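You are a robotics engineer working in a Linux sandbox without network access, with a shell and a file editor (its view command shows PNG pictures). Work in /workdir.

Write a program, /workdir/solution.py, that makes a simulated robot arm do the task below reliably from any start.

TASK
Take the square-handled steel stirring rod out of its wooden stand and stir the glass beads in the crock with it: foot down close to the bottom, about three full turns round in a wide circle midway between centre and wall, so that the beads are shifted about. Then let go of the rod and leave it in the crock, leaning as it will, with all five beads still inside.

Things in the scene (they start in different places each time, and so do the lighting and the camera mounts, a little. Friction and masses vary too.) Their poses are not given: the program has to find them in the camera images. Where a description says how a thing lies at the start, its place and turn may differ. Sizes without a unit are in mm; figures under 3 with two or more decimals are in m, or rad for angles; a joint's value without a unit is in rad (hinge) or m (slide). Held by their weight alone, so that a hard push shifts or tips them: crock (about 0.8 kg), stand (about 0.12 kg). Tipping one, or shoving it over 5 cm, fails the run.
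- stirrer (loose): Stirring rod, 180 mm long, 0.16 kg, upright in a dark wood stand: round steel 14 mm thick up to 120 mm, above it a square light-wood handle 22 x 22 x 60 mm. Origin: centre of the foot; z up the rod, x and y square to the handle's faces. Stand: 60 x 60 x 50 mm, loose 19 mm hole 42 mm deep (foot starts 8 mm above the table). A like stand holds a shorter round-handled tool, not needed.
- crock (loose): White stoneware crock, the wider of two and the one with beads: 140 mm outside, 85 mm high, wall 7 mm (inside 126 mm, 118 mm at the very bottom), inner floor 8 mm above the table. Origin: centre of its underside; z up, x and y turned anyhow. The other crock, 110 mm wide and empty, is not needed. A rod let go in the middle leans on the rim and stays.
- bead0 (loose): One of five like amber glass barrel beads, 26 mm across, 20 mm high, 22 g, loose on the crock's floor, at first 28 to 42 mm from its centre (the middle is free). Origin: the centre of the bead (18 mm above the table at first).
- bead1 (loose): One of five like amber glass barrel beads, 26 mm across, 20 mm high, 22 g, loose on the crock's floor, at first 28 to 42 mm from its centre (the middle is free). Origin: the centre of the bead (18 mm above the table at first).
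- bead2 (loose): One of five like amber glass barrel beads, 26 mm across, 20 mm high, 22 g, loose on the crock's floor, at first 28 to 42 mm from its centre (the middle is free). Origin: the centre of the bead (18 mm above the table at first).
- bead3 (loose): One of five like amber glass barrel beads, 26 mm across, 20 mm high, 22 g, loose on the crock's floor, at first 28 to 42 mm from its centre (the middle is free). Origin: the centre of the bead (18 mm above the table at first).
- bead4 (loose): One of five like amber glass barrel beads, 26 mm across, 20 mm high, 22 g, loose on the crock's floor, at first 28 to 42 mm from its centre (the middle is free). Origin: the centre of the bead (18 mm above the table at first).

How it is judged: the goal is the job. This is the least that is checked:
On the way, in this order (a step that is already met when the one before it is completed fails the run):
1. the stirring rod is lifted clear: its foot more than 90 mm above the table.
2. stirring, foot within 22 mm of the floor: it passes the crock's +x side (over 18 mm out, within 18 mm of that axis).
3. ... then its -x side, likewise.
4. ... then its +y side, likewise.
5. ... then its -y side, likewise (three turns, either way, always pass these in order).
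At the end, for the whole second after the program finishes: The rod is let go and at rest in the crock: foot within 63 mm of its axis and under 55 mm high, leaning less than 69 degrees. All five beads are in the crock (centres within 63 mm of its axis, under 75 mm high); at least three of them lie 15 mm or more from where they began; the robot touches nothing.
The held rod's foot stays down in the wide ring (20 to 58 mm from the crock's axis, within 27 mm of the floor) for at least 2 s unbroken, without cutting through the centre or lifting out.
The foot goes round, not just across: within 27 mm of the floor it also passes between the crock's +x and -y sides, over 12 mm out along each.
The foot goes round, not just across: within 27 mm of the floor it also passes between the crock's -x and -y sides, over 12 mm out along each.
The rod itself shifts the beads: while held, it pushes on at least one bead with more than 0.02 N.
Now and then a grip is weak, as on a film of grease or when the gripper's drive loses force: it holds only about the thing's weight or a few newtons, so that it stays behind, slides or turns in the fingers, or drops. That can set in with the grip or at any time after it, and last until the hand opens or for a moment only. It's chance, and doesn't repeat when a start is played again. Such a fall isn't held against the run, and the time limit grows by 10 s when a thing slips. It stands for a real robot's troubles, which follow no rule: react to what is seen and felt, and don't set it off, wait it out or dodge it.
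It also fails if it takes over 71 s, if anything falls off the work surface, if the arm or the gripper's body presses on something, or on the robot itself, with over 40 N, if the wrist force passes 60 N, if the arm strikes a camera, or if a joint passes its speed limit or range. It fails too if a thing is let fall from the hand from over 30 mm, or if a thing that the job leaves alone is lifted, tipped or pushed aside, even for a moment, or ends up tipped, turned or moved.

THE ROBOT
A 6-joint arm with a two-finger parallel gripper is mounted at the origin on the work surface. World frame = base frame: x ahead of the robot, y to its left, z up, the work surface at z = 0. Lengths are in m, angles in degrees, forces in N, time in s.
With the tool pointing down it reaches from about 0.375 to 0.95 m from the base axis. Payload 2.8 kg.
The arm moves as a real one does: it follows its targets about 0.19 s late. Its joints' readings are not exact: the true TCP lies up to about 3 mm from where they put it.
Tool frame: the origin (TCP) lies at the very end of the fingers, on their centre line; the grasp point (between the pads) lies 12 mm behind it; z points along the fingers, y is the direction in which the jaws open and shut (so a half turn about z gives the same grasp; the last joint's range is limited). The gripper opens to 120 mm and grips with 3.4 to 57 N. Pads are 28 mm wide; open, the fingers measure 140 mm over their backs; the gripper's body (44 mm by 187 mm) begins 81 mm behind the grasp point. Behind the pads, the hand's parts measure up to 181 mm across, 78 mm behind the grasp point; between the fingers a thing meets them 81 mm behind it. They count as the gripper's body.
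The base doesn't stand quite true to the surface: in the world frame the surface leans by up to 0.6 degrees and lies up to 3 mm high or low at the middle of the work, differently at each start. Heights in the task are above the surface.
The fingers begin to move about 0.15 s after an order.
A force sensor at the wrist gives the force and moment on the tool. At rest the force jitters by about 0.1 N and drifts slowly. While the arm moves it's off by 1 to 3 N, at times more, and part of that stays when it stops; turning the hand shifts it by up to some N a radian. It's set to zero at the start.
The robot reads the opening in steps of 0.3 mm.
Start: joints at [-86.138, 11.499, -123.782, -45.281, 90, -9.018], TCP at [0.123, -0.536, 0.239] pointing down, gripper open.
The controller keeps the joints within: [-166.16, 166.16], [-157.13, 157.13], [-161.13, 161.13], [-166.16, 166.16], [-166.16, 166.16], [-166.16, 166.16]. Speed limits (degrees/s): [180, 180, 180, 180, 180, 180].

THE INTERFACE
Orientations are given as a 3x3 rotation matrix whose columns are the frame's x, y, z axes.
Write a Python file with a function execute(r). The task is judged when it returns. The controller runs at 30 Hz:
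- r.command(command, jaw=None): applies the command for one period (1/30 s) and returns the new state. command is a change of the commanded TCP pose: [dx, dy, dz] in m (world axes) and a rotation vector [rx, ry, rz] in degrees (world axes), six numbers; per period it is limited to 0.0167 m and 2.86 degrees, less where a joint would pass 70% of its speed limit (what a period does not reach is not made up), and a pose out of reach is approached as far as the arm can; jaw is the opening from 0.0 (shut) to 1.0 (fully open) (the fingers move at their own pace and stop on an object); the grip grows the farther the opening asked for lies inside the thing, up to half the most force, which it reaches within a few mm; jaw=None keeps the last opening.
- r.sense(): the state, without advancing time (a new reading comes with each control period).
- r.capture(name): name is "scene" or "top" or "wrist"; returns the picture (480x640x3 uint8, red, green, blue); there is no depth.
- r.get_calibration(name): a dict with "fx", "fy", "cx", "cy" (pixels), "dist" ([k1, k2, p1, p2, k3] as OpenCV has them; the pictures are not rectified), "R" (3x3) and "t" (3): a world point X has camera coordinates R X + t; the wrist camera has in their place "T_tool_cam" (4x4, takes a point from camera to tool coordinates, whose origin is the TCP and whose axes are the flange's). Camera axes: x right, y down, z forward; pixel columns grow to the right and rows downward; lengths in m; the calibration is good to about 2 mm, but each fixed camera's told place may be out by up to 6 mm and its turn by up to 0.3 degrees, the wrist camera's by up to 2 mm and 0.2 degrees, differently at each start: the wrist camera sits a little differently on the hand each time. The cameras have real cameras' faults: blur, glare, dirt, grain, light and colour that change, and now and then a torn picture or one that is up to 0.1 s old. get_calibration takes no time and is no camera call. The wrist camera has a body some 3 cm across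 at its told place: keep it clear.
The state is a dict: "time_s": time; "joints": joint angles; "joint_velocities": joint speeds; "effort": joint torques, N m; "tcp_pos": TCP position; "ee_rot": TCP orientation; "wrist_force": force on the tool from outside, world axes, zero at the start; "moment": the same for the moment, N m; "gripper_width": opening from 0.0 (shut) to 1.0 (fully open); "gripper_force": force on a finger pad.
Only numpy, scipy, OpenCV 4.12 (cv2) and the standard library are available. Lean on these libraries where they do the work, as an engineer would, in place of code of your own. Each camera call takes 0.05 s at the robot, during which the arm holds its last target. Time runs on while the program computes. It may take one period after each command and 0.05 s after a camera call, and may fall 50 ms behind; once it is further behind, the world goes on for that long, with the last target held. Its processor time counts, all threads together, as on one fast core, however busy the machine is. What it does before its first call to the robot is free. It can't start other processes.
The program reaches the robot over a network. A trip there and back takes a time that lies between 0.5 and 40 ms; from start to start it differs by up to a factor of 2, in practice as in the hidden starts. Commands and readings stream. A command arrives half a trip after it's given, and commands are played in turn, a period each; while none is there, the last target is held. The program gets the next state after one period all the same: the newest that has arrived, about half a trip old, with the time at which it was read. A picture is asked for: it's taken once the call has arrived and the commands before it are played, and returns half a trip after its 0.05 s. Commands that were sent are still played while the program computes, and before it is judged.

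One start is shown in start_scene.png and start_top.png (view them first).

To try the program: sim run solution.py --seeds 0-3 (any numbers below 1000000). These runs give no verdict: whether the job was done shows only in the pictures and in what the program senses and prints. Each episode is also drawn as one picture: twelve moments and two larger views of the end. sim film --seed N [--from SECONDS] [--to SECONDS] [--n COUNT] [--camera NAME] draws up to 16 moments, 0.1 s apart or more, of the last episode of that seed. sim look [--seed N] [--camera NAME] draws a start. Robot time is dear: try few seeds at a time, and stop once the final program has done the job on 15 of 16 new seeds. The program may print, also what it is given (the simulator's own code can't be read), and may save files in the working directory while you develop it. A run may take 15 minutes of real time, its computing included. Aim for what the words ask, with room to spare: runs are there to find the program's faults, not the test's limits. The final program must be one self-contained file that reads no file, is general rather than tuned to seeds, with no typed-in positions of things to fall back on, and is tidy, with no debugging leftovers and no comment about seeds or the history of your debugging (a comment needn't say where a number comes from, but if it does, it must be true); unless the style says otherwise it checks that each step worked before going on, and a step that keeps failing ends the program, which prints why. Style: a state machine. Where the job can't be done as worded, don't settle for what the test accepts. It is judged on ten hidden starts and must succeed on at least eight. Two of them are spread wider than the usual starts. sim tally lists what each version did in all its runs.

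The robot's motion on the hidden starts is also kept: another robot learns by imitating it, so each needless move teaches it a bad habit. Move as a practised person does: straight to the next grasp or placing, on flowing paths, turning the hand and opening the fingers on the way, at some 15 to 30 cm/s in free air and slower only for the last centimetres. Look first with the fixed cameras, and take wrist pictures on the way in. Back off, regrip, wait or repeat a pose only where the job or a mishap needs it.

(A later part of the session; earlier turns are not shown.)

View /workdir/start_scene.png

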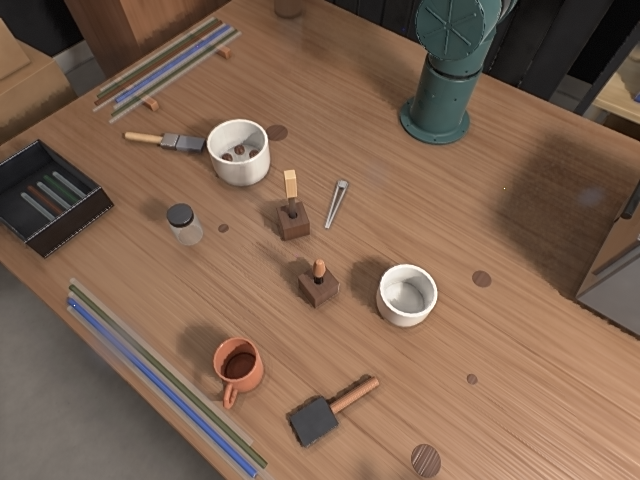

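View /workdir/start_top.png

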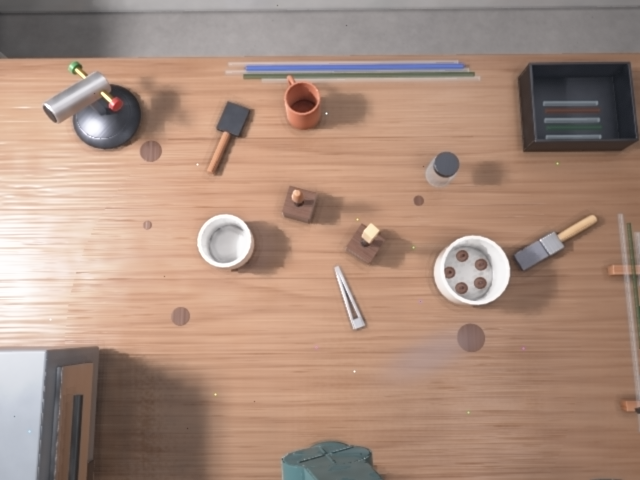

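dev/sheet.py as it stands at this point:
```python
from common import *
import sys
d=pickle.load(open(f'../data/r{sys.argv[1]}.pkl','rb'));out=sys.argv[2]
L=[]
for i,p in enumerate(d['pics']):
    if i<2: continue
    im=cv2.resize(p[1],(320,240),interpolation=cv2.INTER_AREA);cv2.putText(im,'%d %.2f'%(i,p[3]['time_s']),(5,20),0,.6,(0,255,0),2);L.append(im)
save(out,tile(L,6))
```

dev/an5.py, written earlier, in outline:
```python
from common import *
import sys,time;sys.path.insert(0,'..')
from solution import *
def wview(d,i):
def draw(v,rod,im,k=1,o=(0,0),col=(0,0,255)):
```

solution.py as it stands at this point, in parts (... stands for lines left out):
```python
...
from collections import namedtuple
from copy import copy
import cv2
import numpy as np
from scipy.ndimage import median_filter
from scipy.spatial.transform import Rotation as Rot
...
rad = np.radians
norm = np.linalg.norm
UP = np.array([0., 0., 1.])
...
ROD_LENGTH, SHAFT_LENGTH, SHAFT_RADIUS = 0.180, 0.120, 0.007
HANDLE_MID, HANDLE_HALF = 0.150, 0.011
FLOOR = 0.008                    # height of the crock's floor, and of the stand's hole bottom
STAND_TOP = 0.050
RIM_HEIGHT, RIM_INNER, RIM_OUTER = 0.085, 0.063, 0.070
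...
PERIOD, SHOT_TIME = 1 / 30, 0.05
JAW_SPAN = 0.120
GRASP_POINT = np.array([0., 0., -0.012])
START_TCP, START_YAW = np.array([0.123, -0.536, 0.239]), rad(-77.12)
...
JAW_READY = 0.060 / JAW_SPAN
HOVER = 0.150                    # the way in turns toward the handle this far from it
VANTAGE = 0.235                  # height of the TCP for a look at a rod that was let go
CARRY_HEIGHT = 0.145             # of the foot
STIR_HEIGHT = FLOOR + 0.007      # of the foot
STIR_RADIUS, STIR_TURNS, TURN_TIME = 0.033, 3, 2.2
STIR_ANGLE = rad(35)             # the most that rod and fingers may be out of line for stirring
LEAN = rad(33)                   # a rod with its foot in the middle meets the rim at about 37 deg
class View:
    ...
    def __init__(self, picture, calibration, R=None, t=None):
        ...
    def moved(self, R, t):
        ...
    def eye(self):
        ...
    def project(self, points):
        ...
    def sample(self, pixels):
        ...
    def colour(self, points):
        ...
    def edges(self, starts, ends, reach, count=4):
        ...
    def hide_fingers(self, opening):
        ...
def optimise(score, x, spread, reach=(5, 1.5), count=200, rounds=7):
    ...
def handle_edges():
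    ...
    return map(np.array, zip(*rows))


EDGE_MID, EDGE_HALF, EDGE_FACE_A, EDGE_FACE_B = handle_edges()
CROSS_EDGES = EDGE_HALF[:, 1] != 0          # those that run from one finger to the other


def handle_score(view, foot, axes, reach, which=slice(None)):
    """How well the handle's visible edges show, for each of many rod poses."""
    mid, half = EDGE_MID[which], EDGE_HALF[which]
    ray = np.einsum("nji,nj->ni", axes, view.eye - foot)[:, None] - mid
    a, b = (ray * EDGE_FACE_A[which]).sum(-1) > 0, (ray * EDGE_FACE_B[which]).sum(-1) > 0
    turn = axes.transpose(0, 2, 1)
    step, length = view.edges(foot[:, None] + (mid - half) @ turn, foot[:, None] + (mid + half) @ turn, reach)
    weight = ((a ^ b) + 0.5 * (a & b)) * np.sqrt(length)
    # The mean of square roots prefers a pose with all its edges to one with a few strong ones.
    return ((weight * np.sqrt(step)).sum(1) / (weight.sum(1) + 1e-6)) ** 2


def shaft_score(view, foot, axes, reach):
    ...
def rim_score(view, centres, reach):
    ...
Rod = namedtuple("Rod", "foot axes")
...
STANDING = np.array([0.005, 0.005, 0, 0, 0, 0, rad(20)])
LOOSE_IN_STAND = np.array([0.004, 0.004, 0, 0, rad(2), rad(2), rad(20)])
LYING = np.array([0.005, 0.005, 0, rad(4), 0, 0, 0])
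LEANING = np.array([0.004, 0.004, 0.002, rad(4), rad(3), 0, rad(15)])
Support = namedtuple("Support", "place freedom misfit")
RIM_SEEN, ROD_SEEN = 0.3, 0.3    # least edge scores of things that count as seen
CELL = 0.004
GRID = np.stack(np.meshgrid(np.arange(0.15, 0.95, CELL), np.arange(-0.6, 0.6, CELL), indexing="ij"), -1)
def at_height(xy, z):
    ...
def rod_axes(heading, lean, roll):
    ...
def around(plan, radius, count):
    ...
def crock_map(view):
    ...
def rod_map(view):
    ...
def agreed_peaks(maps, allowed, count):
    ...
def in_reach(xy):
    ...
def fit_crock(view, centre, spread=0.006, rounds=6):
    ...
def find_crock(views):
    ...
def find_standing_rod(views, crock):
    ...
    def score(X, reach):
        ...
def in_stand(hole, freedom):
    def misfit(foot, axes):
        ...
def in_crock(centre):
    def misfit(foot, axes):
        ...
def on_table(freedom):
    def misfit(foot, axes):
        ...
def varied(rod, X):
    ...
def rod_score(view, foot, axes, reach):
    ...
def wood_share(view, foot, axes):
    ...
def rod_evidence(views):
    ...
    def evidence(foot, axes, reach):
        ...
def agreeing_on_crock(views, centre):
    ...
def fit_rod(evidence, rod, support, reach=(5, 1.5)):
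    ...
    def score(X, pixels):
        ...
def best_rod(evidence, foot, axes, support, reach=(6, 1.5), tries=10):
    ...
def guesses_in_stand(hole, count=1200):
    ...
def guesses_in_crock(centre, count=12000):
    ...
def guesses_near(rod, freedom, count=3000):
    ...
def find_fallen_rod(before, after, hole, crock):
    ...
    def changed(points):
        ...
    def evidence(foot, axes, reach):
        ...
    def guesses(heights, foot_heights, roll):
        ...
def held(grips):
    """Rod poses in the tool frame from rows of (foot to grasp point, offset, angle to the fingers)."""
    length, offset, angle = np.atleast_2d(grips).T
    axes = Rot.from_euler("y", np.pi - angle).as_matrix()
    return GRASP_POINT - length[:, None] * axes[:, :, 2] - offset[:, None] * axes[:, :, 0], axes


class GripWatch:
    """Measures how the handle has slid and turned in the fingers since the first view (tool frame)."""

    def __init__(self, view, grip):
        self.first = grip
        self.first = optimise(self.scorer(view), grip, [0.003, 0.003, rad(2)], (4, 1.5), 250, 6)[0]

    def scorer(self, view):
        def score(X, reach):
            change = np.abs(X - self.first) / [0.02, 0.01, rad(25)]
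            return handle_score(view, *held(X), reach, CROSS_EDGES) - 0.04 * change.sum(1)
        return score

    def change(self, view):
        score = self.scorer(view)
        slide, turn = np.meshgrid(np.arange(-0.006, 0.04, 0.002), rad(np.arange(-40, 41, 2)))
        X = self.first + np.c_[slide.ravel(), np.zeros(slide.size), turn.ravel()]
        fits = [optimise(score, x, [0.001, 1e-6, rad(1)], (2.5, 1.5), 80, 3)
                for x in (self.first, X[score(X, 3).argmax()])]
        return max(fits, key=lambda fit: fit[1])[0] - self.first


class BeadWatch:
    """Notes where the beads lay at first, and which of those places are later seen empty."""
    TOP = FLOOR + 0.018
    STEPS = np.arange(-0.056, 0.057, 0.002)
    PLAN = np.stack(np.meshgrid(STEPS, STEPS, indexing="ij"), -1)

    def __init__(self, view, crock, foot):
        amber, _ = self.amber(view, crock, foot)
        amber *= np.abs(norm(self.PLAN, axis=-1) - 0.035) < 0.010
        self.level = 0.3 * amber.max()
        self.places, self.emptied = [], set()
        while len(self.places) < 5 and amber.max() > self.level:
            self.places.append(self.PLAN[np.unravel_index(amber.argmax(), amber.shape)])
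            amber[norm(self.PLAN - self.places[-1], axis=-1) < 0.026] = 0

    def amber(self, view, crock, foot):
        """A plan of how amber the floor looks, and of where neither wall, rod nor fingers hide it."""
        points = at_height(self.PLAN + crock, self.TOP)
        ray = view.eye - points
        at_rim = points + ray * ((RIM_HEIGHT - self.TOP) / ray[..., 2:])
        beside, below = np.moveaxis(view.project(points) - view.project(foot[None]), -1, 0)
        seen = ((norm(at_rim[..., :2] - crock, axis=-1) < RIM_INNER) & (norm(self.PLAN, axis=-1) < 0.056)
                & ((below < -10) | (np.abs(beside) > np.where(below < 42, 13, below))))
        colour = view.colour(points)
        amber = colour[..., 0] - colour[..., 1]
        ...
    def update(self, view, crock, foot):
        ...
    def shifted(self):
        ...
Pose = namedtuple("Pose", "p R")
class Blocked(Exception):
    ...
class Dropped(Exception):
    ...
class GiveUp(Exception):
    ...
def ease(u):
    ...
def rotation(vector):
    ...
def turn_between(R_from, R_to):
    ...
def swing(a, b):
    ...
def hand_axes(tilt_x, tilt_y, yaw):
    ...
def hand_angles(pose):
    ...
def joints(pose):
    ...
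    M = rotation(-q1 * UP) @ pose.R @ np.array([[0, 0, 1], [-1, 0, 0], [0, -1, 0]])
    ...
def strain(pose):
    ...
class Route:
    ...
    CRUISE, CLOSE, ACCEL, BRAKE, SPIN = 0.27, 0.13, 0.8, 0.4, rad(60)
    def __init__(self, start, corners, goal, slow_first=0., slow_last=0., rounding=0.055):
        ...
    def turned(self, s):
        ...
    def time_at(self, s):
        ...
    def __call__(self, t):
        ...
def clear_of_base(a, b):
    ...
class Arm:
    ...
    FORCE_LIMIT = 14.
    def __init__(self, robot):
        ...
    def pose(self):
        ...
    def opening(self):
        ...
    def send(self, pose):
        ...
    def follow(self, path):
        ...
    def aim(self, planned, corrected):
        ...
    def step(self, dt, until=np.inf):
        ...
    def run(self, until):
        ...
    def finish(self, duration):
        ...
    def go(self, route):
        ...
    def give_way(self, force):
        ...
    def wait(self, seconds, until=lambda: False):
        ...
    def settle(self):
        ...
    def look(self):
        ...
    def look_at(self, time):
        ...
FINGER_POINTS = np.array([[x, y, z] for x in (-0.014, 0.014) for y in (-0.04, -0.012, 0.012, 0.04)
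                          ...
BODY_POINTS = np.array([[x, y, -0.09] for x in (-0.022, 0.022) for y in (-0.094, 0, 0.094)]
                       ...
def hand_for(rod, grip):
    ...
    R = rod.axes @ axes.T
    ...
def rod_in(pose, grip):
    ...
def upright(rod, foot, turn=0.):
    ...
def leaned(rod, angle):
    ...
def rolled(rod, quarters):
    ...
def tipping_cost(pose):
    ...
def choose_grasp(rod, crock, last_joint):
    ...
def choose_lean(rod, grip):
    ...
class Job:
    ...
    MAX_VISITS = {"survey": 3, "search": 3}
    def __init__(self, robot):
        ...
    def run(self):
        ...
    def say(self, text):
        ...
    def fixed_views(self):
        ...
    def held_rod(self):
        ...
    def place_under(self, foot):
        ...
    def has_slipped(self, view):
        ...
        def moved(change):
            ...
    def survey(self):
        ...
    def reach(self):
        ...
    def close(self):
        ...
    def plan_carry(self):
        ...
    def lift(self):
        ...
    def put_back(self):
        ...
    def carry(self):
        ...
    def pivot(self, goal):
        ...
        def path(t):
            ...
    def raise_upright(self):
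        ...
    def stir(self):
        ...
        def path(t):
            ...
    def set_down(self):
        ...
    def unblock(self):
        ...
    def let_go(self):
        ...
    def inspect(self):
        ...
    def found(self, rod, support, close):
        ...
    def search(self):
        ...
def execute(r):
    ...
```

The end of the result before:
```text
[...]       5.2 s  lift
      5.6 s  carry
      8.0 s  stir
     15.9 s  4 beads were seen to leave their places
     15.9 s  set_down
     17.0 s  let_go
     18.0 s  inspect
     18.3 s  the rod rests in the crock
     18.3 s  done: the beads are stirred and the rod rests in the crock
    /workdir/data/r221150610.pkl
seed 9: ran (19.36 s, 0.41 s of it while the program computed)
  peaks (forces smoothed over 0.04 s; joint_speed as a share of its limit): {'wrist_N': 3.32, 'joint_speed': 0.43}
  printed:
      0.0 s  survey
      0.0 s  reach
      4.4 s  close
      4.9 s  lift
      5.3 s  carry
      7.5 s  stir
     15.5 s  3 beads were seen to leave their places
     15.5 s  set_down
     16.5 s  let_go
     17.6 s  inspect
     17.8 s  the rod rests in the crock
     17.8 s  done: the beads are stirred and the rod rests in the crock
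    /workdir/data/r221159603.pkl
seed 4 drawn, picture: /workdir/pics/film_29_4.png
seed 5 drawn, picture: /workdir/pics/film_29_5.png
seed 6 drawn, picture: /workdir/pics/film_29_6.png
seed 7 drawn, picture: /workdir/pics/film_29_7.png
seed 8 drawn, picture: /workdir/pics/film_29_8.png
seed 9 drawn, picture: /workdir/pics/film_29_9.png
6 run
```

```bash
cd /workdir/dev; python3 sheet.py 221182995 m1.png; cat > strip.py <<'E'
from an5 import *
R=[]
for f in sys.argv[1:]:
    d=load(f);L=[]
    for i,p in enumerate(d['pics']):
        if p[0]=='wrist' and p[2]['gripper_width']<.3:
            im=p[1][200:440,300:360];im=cv2.resize((im*250./np.percentile(im,99.5)).clip(0,255).astype(np.uint8),(60,480));cv2.putText(im,'%.1f'%p[2]['time_s'],(2,14),0,.45,(0,255,0),1);L.append(im)
    L=(L+[L[0]*0]*32)[:32];R.append(np.hstack(L))
save('m2.png',np.vstack(R))
E
python3 strip.py 221118196 221182995; python3 sheet.py 221124176 m3.png; sim tally
```

View /workdir/m1.png

View /workdir/m2.png

View /workdir/m3.png

```text
version 1, dev/grab.py: 16 runs, on seeds 0-15; peak wrist force 1 N, highest fall 0 mm, largest shift of a thing to be left alone 0 mm
version 2, dev/proto.py: 3 runs, on seeds 0-2; peak wrist force 4 N, highest fall 0 mm, largest shift of a thing to be left alone 9 mm
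version 3, dev/t.py: 4 runs, on seeds 0-3; peak wrist force 4 N, highest fall 6 mm, largest shift of a thing to be left alone 5 mm
version 4, dev/t.py: 6 runs, on seeds 4-9; peak wrist force 16 N, highest fall 22 mm, largest shift of a thing to be left alone 5 mm
The program as it stands hasn't run.
```

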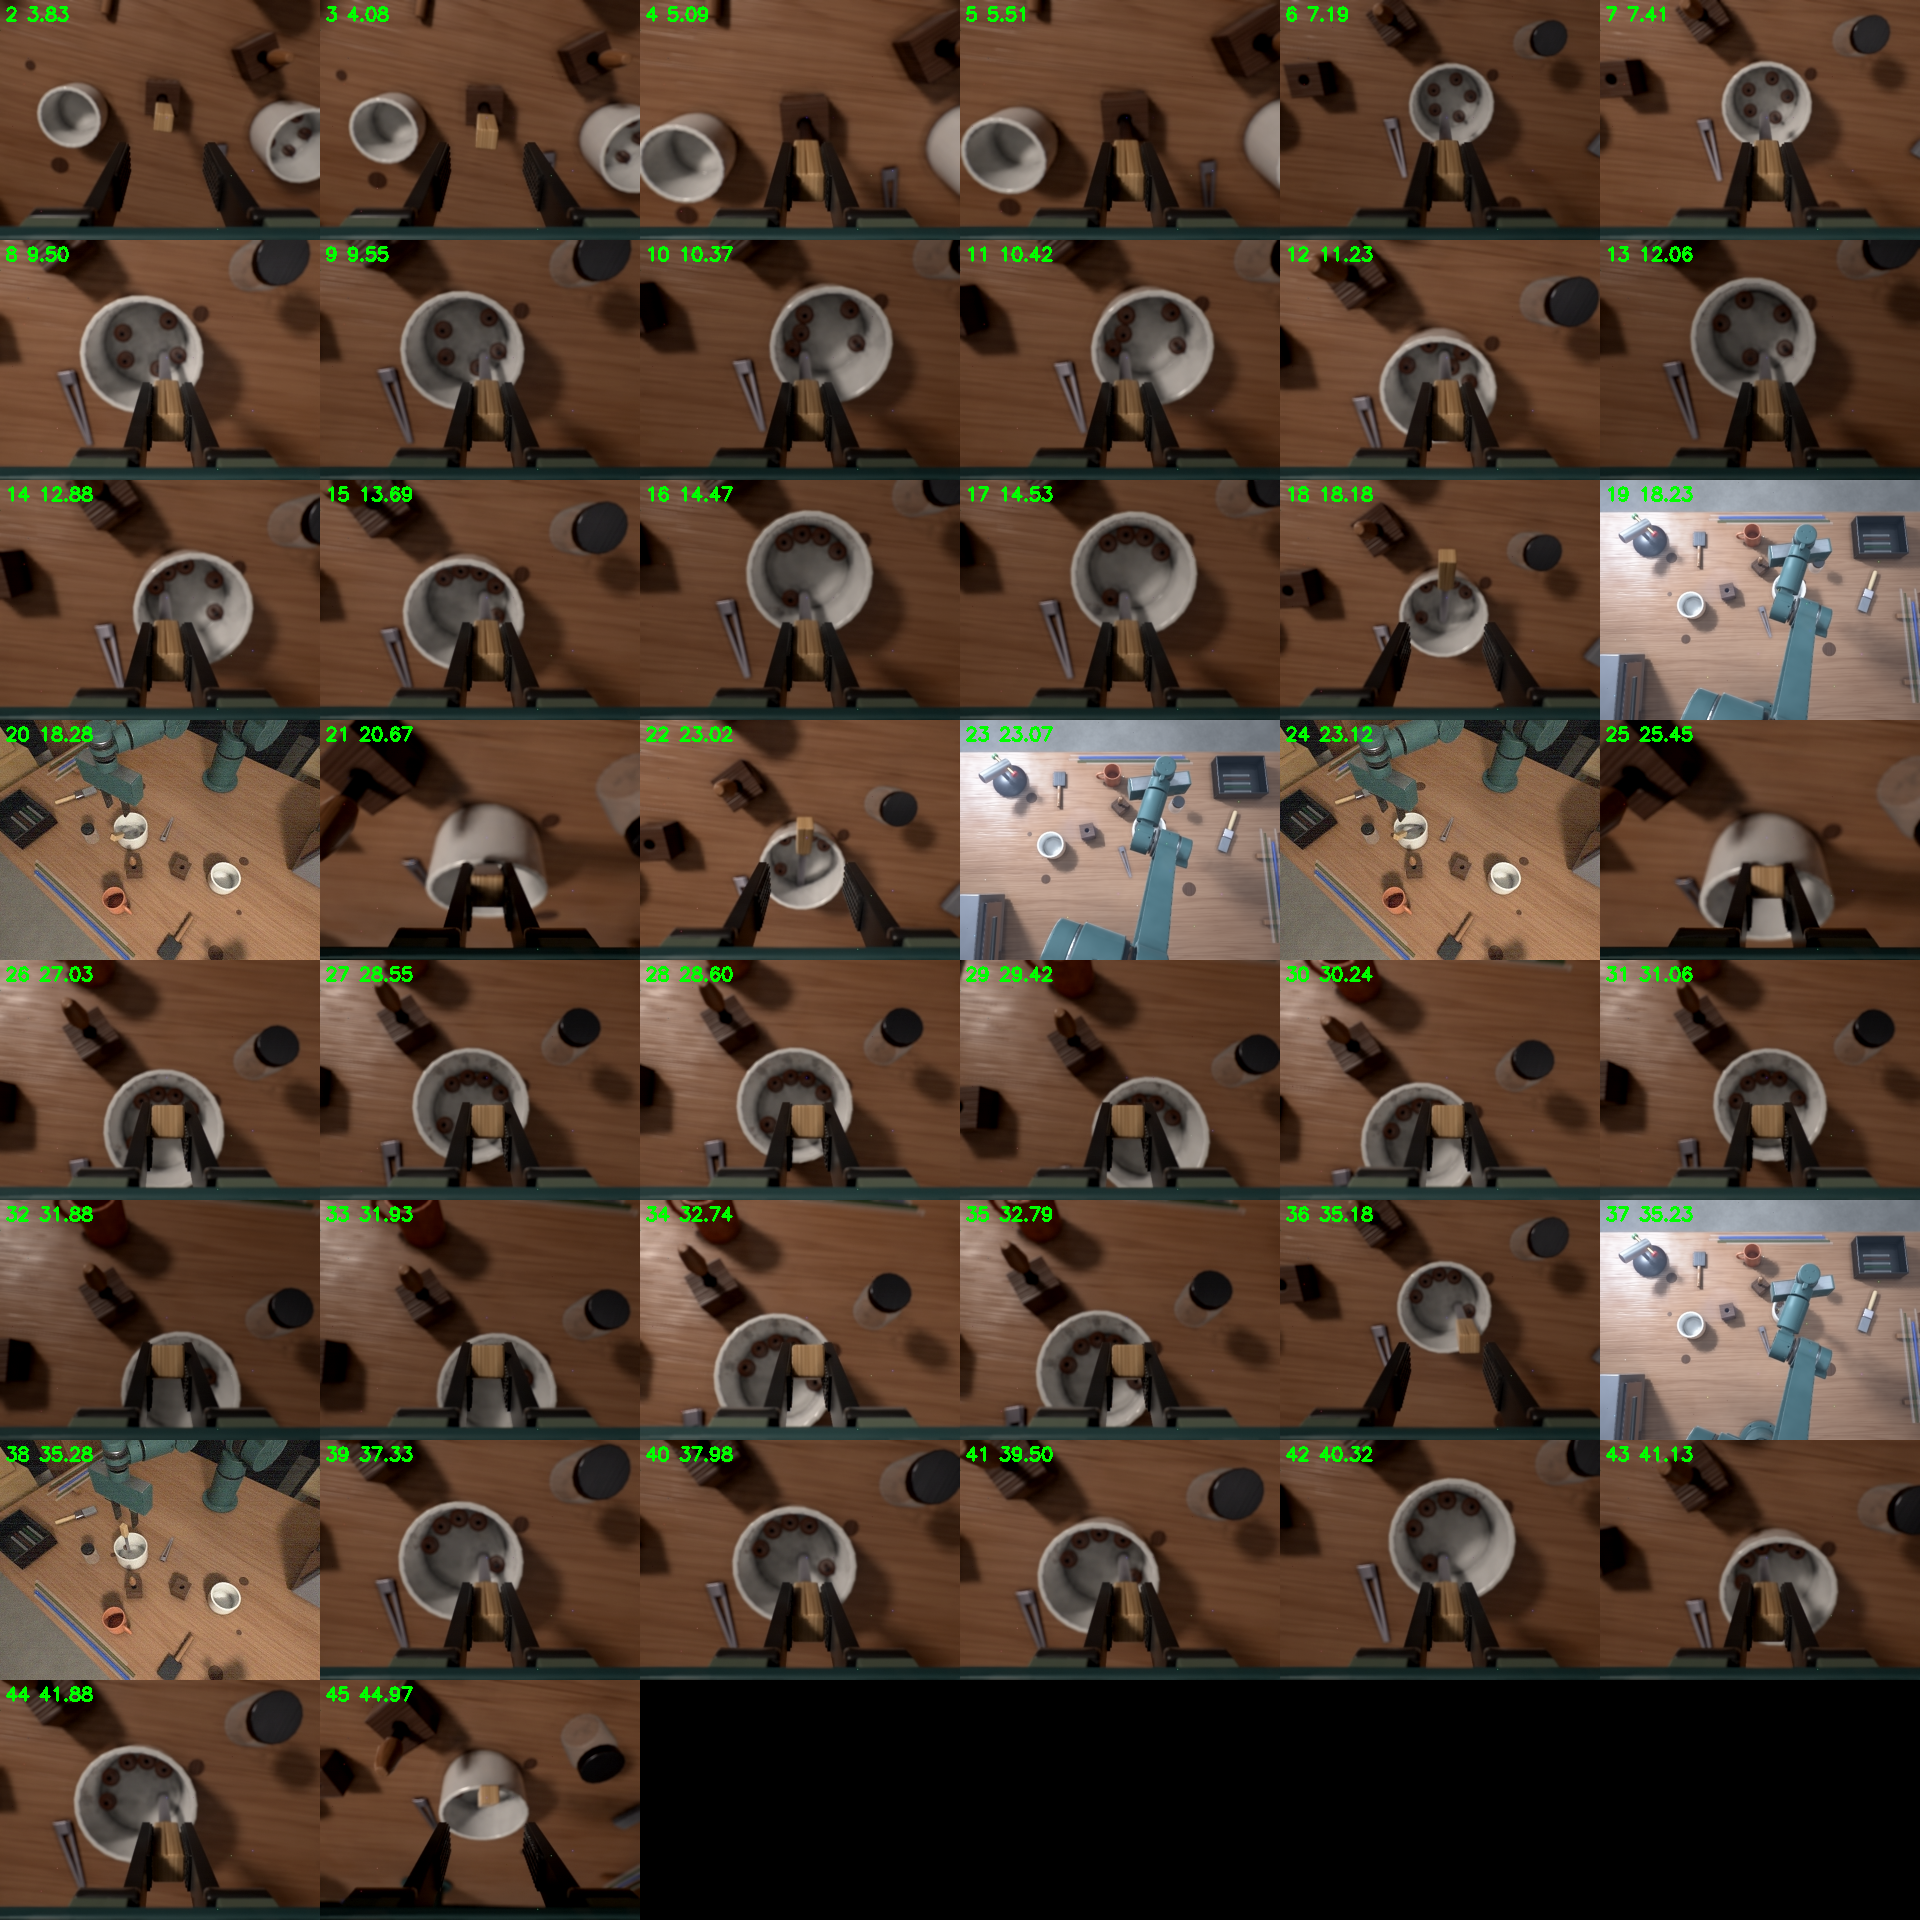

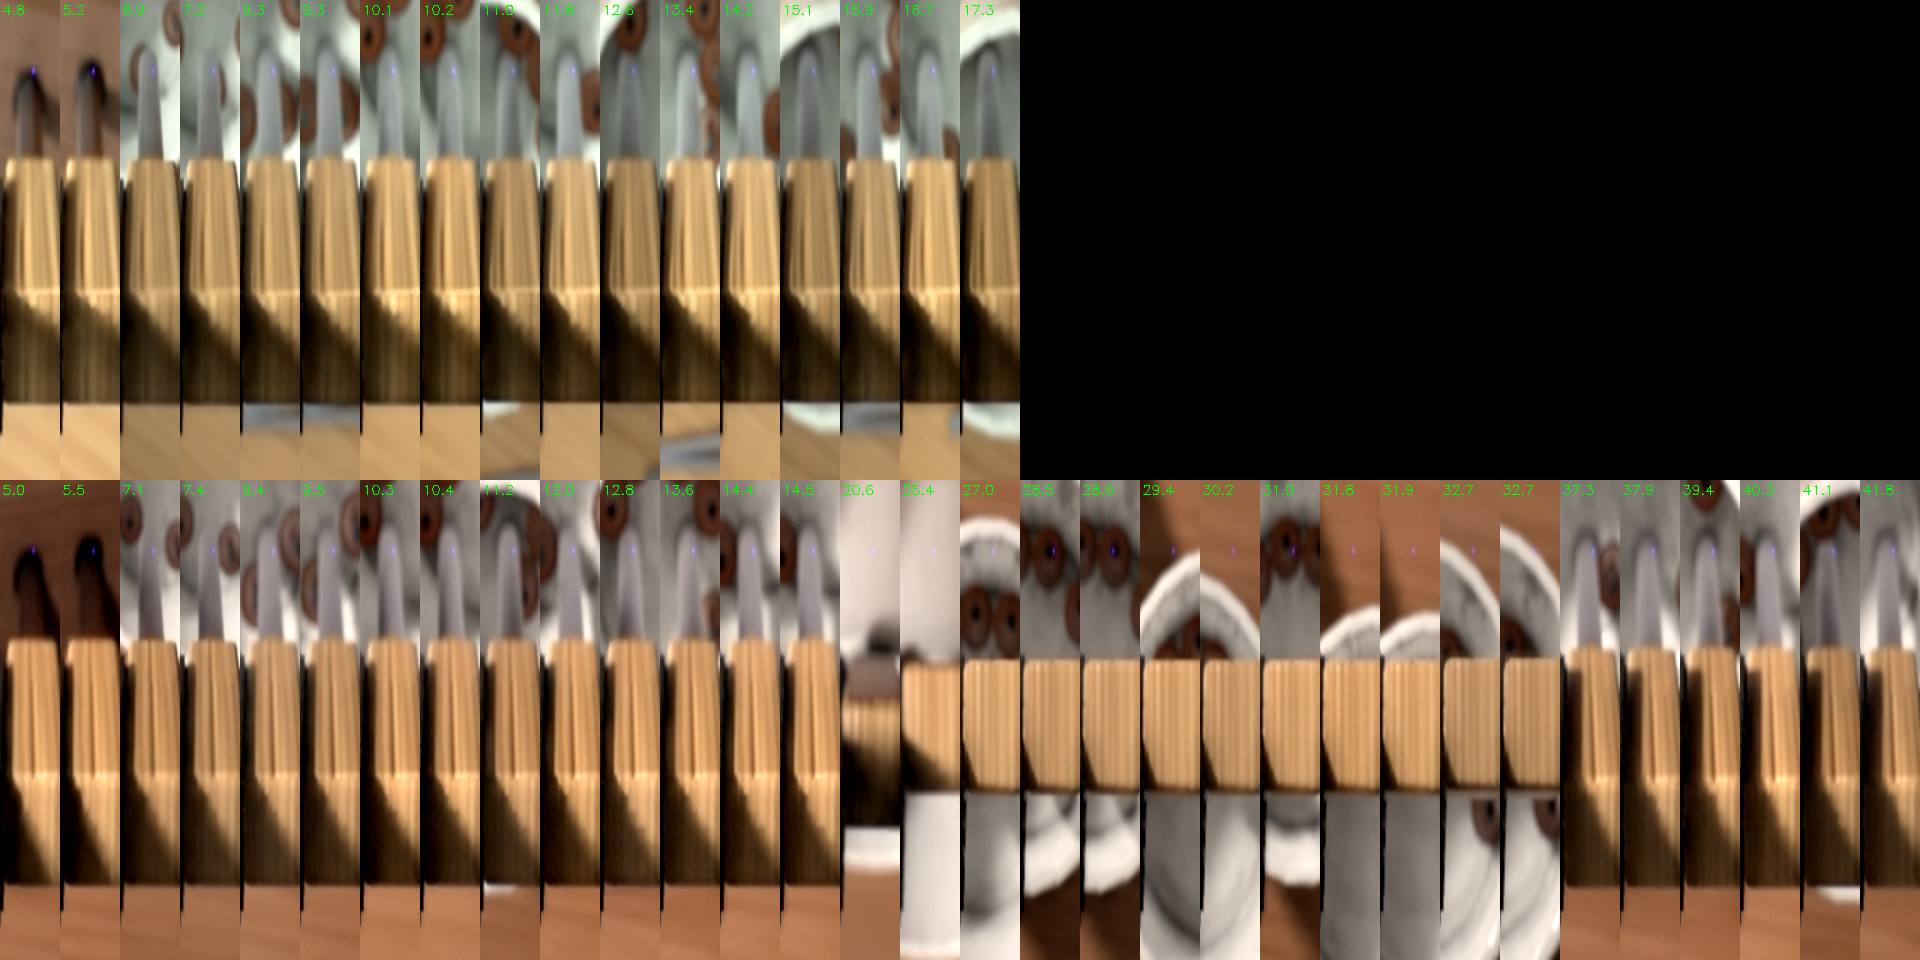

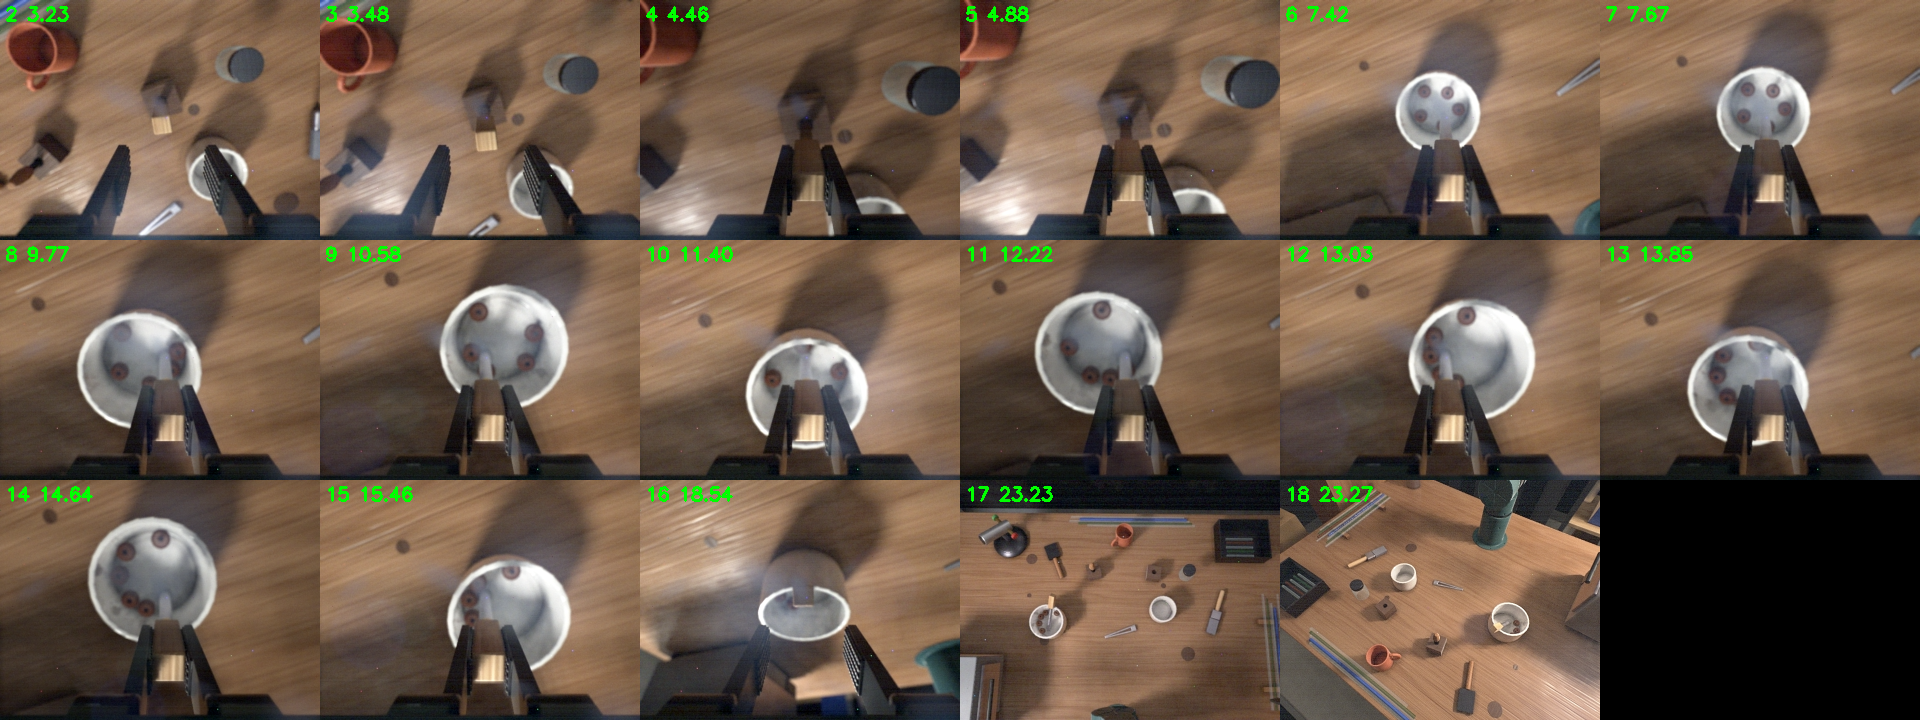

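```bash
cd /workdir; python3 - <<'E'
s=open('solution.py').read()
def between(a,b,new):
    global s
    i=s.index(a);j=s.index(b,i);s=s[:i]+new+s[j:]
between("class GripWatch:","class BeadWatch:",'''class GripWatch:
    """Measures how the handle has slid and turned in the fingers, from views in the tool frame."""
    SLIDES, TURNS = np.meshgrid(np.arange(-0.004, 0.04, 0.001), rad(np.arange(-40, 40.1, 1)))

    def __init__(self, view, grip):
        def score(X, reach):
            return self.score(view, X, reach) - 0.01 * (((X - grip) / [0.004, 0.003, rad(3)]) ** 2).sum(1)

        self.now = optimise(score, grip, [0.003, 0.002, rad(2)], (4, 1.5), 200, 6)[0]

    @staticmethod
    def score(view, grips, reach):
        """High only if all visible edges from finger to finger show, each along most of its length.

        A shadow, a bead or the rim then can't stand in for one of them.
        """
        foot, axes = held(grips)
        mid, half = EDGE_MID[CROSS_EDGES], EDGE_HALF[CROSS_EDGES]
        a, b = facing(view, foot, axes, CROSS_EDGES)
        knots = [foot[:, None] + (mid + share * half) @ axes.transpose(0, 2, 1) for share in (-.9, -.3, .3, .9)]
        thirds = np.sort([view.edges(p, q, reach, 2)[0] for p, q in zip(knots, knots[1:])], 0)
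        weight = (a ^ b) + 0.6 * (a & b)
        return np.exp((weight * np.log(thirds[:2].mean(0) + 0.03)).sum(1) / weight.sum(1))

    def change(self, view):
        """The move since `now`; none unless another pose fits clearly better."""
        def best_near(x):
            def score(X, reach):
                return self.score(view, X, reach) - (np.abs(X - x) > [0.003, 1, rad(2.5)]).any(1)
            return optimise(score, x, [0.001, 1e-6, rad(1)], (2, 1.5), 60, 3)

        _, staying = best_near(self.now)
        if staying > 0.33:
            return np.zeros(3)
        X = self.now + np.c_[self.SLIDES.ravel(), np.zeros(self.SLIDES.size), self.TURNS.ravel()]
        x, moving = best_near(X[self.score(view, X, 2).argmax()])
        self.debug = staying, moving
        return x - self.now if moving > 1.5 * staying else np.zeros(3)


''')
between("def handle_score(","    turn = axes.transpose",'''def facing(view, foot, axes, which=slice(None)):
    """For each pose and edge of the handle, whether each of the edge's two faces looks at the camera."""
    ray = np.einsum("nji,nj->ni", axes, view.eye - foot)[:, None] - EDGE_MID[which]
    return (ray * EDGE_FACE_A[which]).sum(-1) > 0, (ray * EDGE_FACE_B[which]).sum(-1) > 0


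def handle_score(view, foot, axes, reach):
    """How well the handle's visible edges show, for each of many rod poses."""
    mid, half = EDGE_MID, EDGE_HALF
    a, b = facing(view, foot, axes)
''')
open('solution.py','w').write(s)
E
cd dev; cat > an9.py <<'E'
from an5 import *
import glob
pos=[];rng=np.random.default_rng(0)
for f in sorted(glob.glob('../data/r*.pkl')):
    d=pickle.load(open(f,'rb'));W=None;o=[]
    for i,p in enumerate(d['pics']):
        if p[0]!='wrist' : continue
        if p[2]['gripper_width']>.25:
            if W: break
            continue
        v=wview(d,i)[0]
        if W is None: W=GripWatch(v,np.array([.15,0,0]));o.append('%s'%(W.now*[1000,1000,57.3]).round(1));continue
        W.debug=None;t=time.process_time();c=W.change(v);t=time.process_time()-t
        o.append('.' if W.debug is None else '%.2f/%.1f'%(W.debug[0],W.debug[1]/W.debug[0])+('!%s'%(c*[1000,1,57.3]).round(0) if c.any() else ''))
        for dl in ([0,0,6],[0,0,-6],[0,0,15],[0,0,-15],[7,0,0],[15,0,8]):
            k=W.now;dl=np.array(dl)*[.001,1,1/57.3];W.now=k-dl;c=W.change(v);W.now=k
            pos.append([not c.any(),c.any() and (abs(c-dl)>[.005,1,.07]).any()])
    print(f[-13:-4],' '.join(o),round(t,3))
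print('missed, wrong',np.array(pos).reshape(-1,6,2).mean(0).T)
E
OMP_NUM_THREADS=1 python3 an9.py
python3 -c "
from an5 import *
d=load('221182995')
for c,j,s in d['log']:
    if 20.3<s['time_s']<21.3 or 32.7<s['time_s']<33.5: print(round(s['time_s'],2),s['tcp_pos'],s['wrist_force'].round(1),round(s['gripper_width']*120,1),s['joint_velocities'].round(0))
"
```

```text
219507626 [150.8  -0.   -0.2] . . . . . . . . . . . . . . . . . . 0.004
219508752 [147.9  -0.6   0.8] . . . . . . . . . . . . . . . . . . 0.004
219511494 [156.2  -4.9  -1.7] . . . . . . . . . . . . . . . . . . 0.004
220471955 [148.3  -0.7   1.4] . . . . . . . . . . . 0.004
220477910 [148.7   1.2   0.8] . . . . . . . . . . . . . 0.004
220479827 [157.9  -4.4  -1.7] . . . . . . . . . . . . . . 0.004
220569987 [152.   -1.1   0.2] . . . . . . . . 0.33/1.0 0.33/1.0 0.021
221108282 [146.9   2.2   1.8] . . . . . . . . . . . . 0.004
221118196 [149.5   0.6   1.6] . . . . . . . . . . . . . . . . 0.004
221124176 [149.1   0.7   2.1] . . . . . . . . . . . 0.004
221150610 [149.8   0.8   0.9] . . . . . . . . . . . 0.004
221159603 [152.2  -1.    1.2] . . . . . . . . . . . 0.004
221182995 [147.8   1.2   1.5] . . . . . . . . . . . . . 0.004
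missed, wrong [[0.7727 0.2273 0.017  0.     0.1307 0.0398]
 [0.0057 0.0057 0.0625 0.0057 0.0227 0.0568]]
20.32 [ 0.6284 -0.1189  0.1053] [ 0.3 -0.7  0.4] 59.9 [ 0.  0. -4. -5. -0. -1.]
20.35 [ 0.628  -0.1189  0.1045] [ 0.6 -1.1  0.5] 59.9 [-0.  0. -3. -4. -0. -0.]
20.38 [ 0.6277 -0.1188  0.104 ] [ 0.6 -0.7  0.5] 59.0 [-0.  0. -2. -3. -0. -1.]
20.42 [ 0.6276 -0.1188  0.1036] [ 0.2 -0.9  0.2] 53.8 [-0.  0. -1. -2. -0. -0.]
20.45 [ 0.6275 -0.1188  0.1034] [ 0.2 -0.6  0.7] 46.3 [ 0.  0. -1. -1. -0. -0.]
20.48 [ 0.6274 -0.1188  0.1032] [ 0.5 -0.3  0.8] 38.0 [ 0. -0. -1. -1. -0. -0.]
20.52 [ 0.6273 -0.1188  0.1031] [ 0.5 -0.2  0.6] 29.1 [-0.  0. -1. -1. -0. -0.]
20.55 [ 0.6273 -0.1192  0.103 ] [-0.4 -4.4  2.3] 21.9 [-0.  0.  0.  1.  9.  6.]
20.58 [ 0.6273 -0.1188  0.103 ] [0.5 0.  1.7] 21.9 [ 0. -0. -0.  0. -1.  0.]
20.62 [ 0.6272 -0.1188  0.103 ] [ 0.5 -0.5  1.5] 21.9 [ 0.  0. -0. -0. -0. -0.]
20.7 [ 0.6272 -0.1188  0.1029] [ 0.9 -0.6  2. ] 21.9 [-0.  0. -0. -0.  0. -0.]
20.73 [ 0.6272 -0.1188  0.1029] [ 0.6 -0.6  2.2] 21.9 [ 0. -0. -0. -1. -0. -1.]
20.77 [ 0.6273 -0.1188  0.1028] [ 0.4 -0.4  3.1] 21.9 [ 0. -0. -1. -2. -0.  0.]
20.8 [ 0.6273 -0.1188  0.1027] [-0.4 -0.   5.4] 21.9 [-0. -1. -2. -4.  0. -1.]
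20.83 [ 0.6274 -0.1189  0.1026] [-0.6  0.9 10.4] 21.9 [ 0. -1. -4. -7.  0. -1.]
20.87 [ 0.6275 -0.1191  0.1023] [ 0.   1.6 15.8] 21.9 [ -0.  -2.  -8. -13.   0.  -3.]
20.9 [ 0.6276 -0.1192  0.1022] [ 1.2  1.9 15.9] 21.9 [ -1.  -5. -13. -18.   2.  -2.]
20.93 [ 0.6272 -0.1195  0.1023] [ 3.7  0.9 10.2] 21.9 [ -1.  -6. -12. -10.  -3.  -2.]
20.97 [ 0.6259 -0.1201  0.1024] [-0.3 -1.5  7.2] 21.9 [-1.  0. -1.  3. -3. -0.]
21.0 [ 0.6257 -0.1203  0.1021] [-2.4 -0.3 14.9] 21.9 [-0.  1.  0. -1. -0. -1.]
21.03 [ 0.6256 -0.1204  0.1021] [-1.3 -1.3 10.6] 21.9 [ 0. -1. -0.  1. -1. -0.]
21.07 [ 0.6256 -0.1203  0.1021] [-1.  -1.5  8.7] 21.9 [-0.  1.  3.  4.  0. -0.]
21.1 [ 0.6255 -0.1203  0.1022] [-0.3 -1.8  6. ] 21.9 [-0.  0.  2.  4.  1.  0.]
21.13 [ 0.6255 -0.1203  0.1023] [-0.5 -2.1  4.4] 21.9 [-0.  1.  3.  3.  0.  0.]
21.17 [ 0.6255 -0.1203  0.1023] [-0.4 -2.   5. ] 21.9 [ 0.  1.  2.  2. -1.  0.]
21.2 [ 0.6256 -0.1203  0.1023] [-0.2 -2.4  4.6] 21.9 [ 0.  1.  2.  3. -0. -0.]
21.23 [ 0.6255 -0.1203  0.1023] [-0.1 -2.1  3.7] 21.9 [-0.  1.  2.  3.  1. -0.]
21.27 [ 0.6255 -0.1203  0.1023] [-0.1 -1.9  3.2] 21.9 [-0.  1.  2.  3.  0. -0.]
32.83 [ 0.5518 -0.1566  0.1487] [2.1 0.1 7.9] 21.9 [ -2.   1. -10. -11.   0.  -2.]
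32.86 [ 0.55   -0.156   0.1487] [2.5 0.2 8.1] 21.9 [-1.  1. -7. -8.  0. -1.]
32.89 [ 0.5488 -0.1556  0.1487] [ 1.5 -0.3  9.1] 21.9 [-1. -0. -5. -4. -0. -1.]
32.92 [ 0.5481 -0.1552  0.1487] [ 2.  -0.1  9.5] 21.9 [ 0. -1. -2. -0.  0. -1.]
32.96 [ 0.548  -0.155   0.1487] [ 2.2 -0.2 10.3] 21.9 [-0. -0.  0.  0. -0. -0.]
32.99 [ 0.548  -0.1552  0.1486] [ 2.1 -0.2 12.8] 21.9 [-0. -5.  0. 10. -0.  2.]
33.02 [ 0.5479 -0.1553  0.1485] [ 1.6 -0.5 15. ] 21.9 [  4. -12.   1.  22.  -9.  -1.]
33.06 [ 0.5481 -0.1547  0.1484] [ 1.7 -1.2 16.9] 21.9 [  9. -16.   2.  30. -15.   2.]
33.09 [ 0.5488 -0.1543  0.1483] [ 3.  -1.5 12.7] 21.9 [  9. -17.   6.  35. -15.   5.]
33.12 [ 0.5496 -0.1539  0.1483] [ 3.  -0.5  5.8] 21.9 [ 3. -6.  1. 11. -4. -1.]
33.16 [ 0.5496 -0.1539  0.1483] [0.8 0.2 9.1] 21.9 [-4.  4. -0. -5.  7.  0.]
33.19 [ 0.5496 -0.1545  0.1483] [ 0.2 -0.9  7.8] 21.9 [-2.  1. -0. -1.  2.  0.]
33.23 [ 0.5494 -0.1542  0.1484] [-0.5  0.2  5.1] 21.9 [ -1.   5.  -2. -10.   2.  -1.]
33.26 [ 0.5493 -0.1544  0.1484] [-1.8  0.9  5.6] 21.9 [-4.  5.  1. -7.  6.  1.]
33.29 [ 0.5494 -0.1549  0.1484] [-0.9 -0.7  3.9] 21.9 [-3.  4.  0. -7.  5. -0.]
33.33 [ 0.5494 -0.155   0.1484] [-0.9  0.   3. ] 21.9 [-1.  3. -1. -6.  2. -2.]
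33.36 [ 0.5494 -0.155   0.1484] [-1.   0.   1.2] 21.9 [-1.  3.  0. -4.  2. -1.]
33.39 [ 0.5494 -0.1552  0.1485] [-0.7 -0.3  0.4] 21.9 [-1.  2.  0. -3.  2. -0.]
33.42 [ 0.5494 -0.1553  0.1485] [-0.6 -0.3 -0.6] 21.9 [-1.  1. -0. -3.  1. -1.]
33.46 [ 0.5494 -0.1556  0.1487] [-1.4 -0.9  0.2] 23.0 [-1.  1.  0. -5. -5. -1.]
33.49 [ 0.5497 -0.1561  0.1494] [-0.6 -0.6  0.6] 27.9 [-1. -0.  0. -4. -1. -0.]
```

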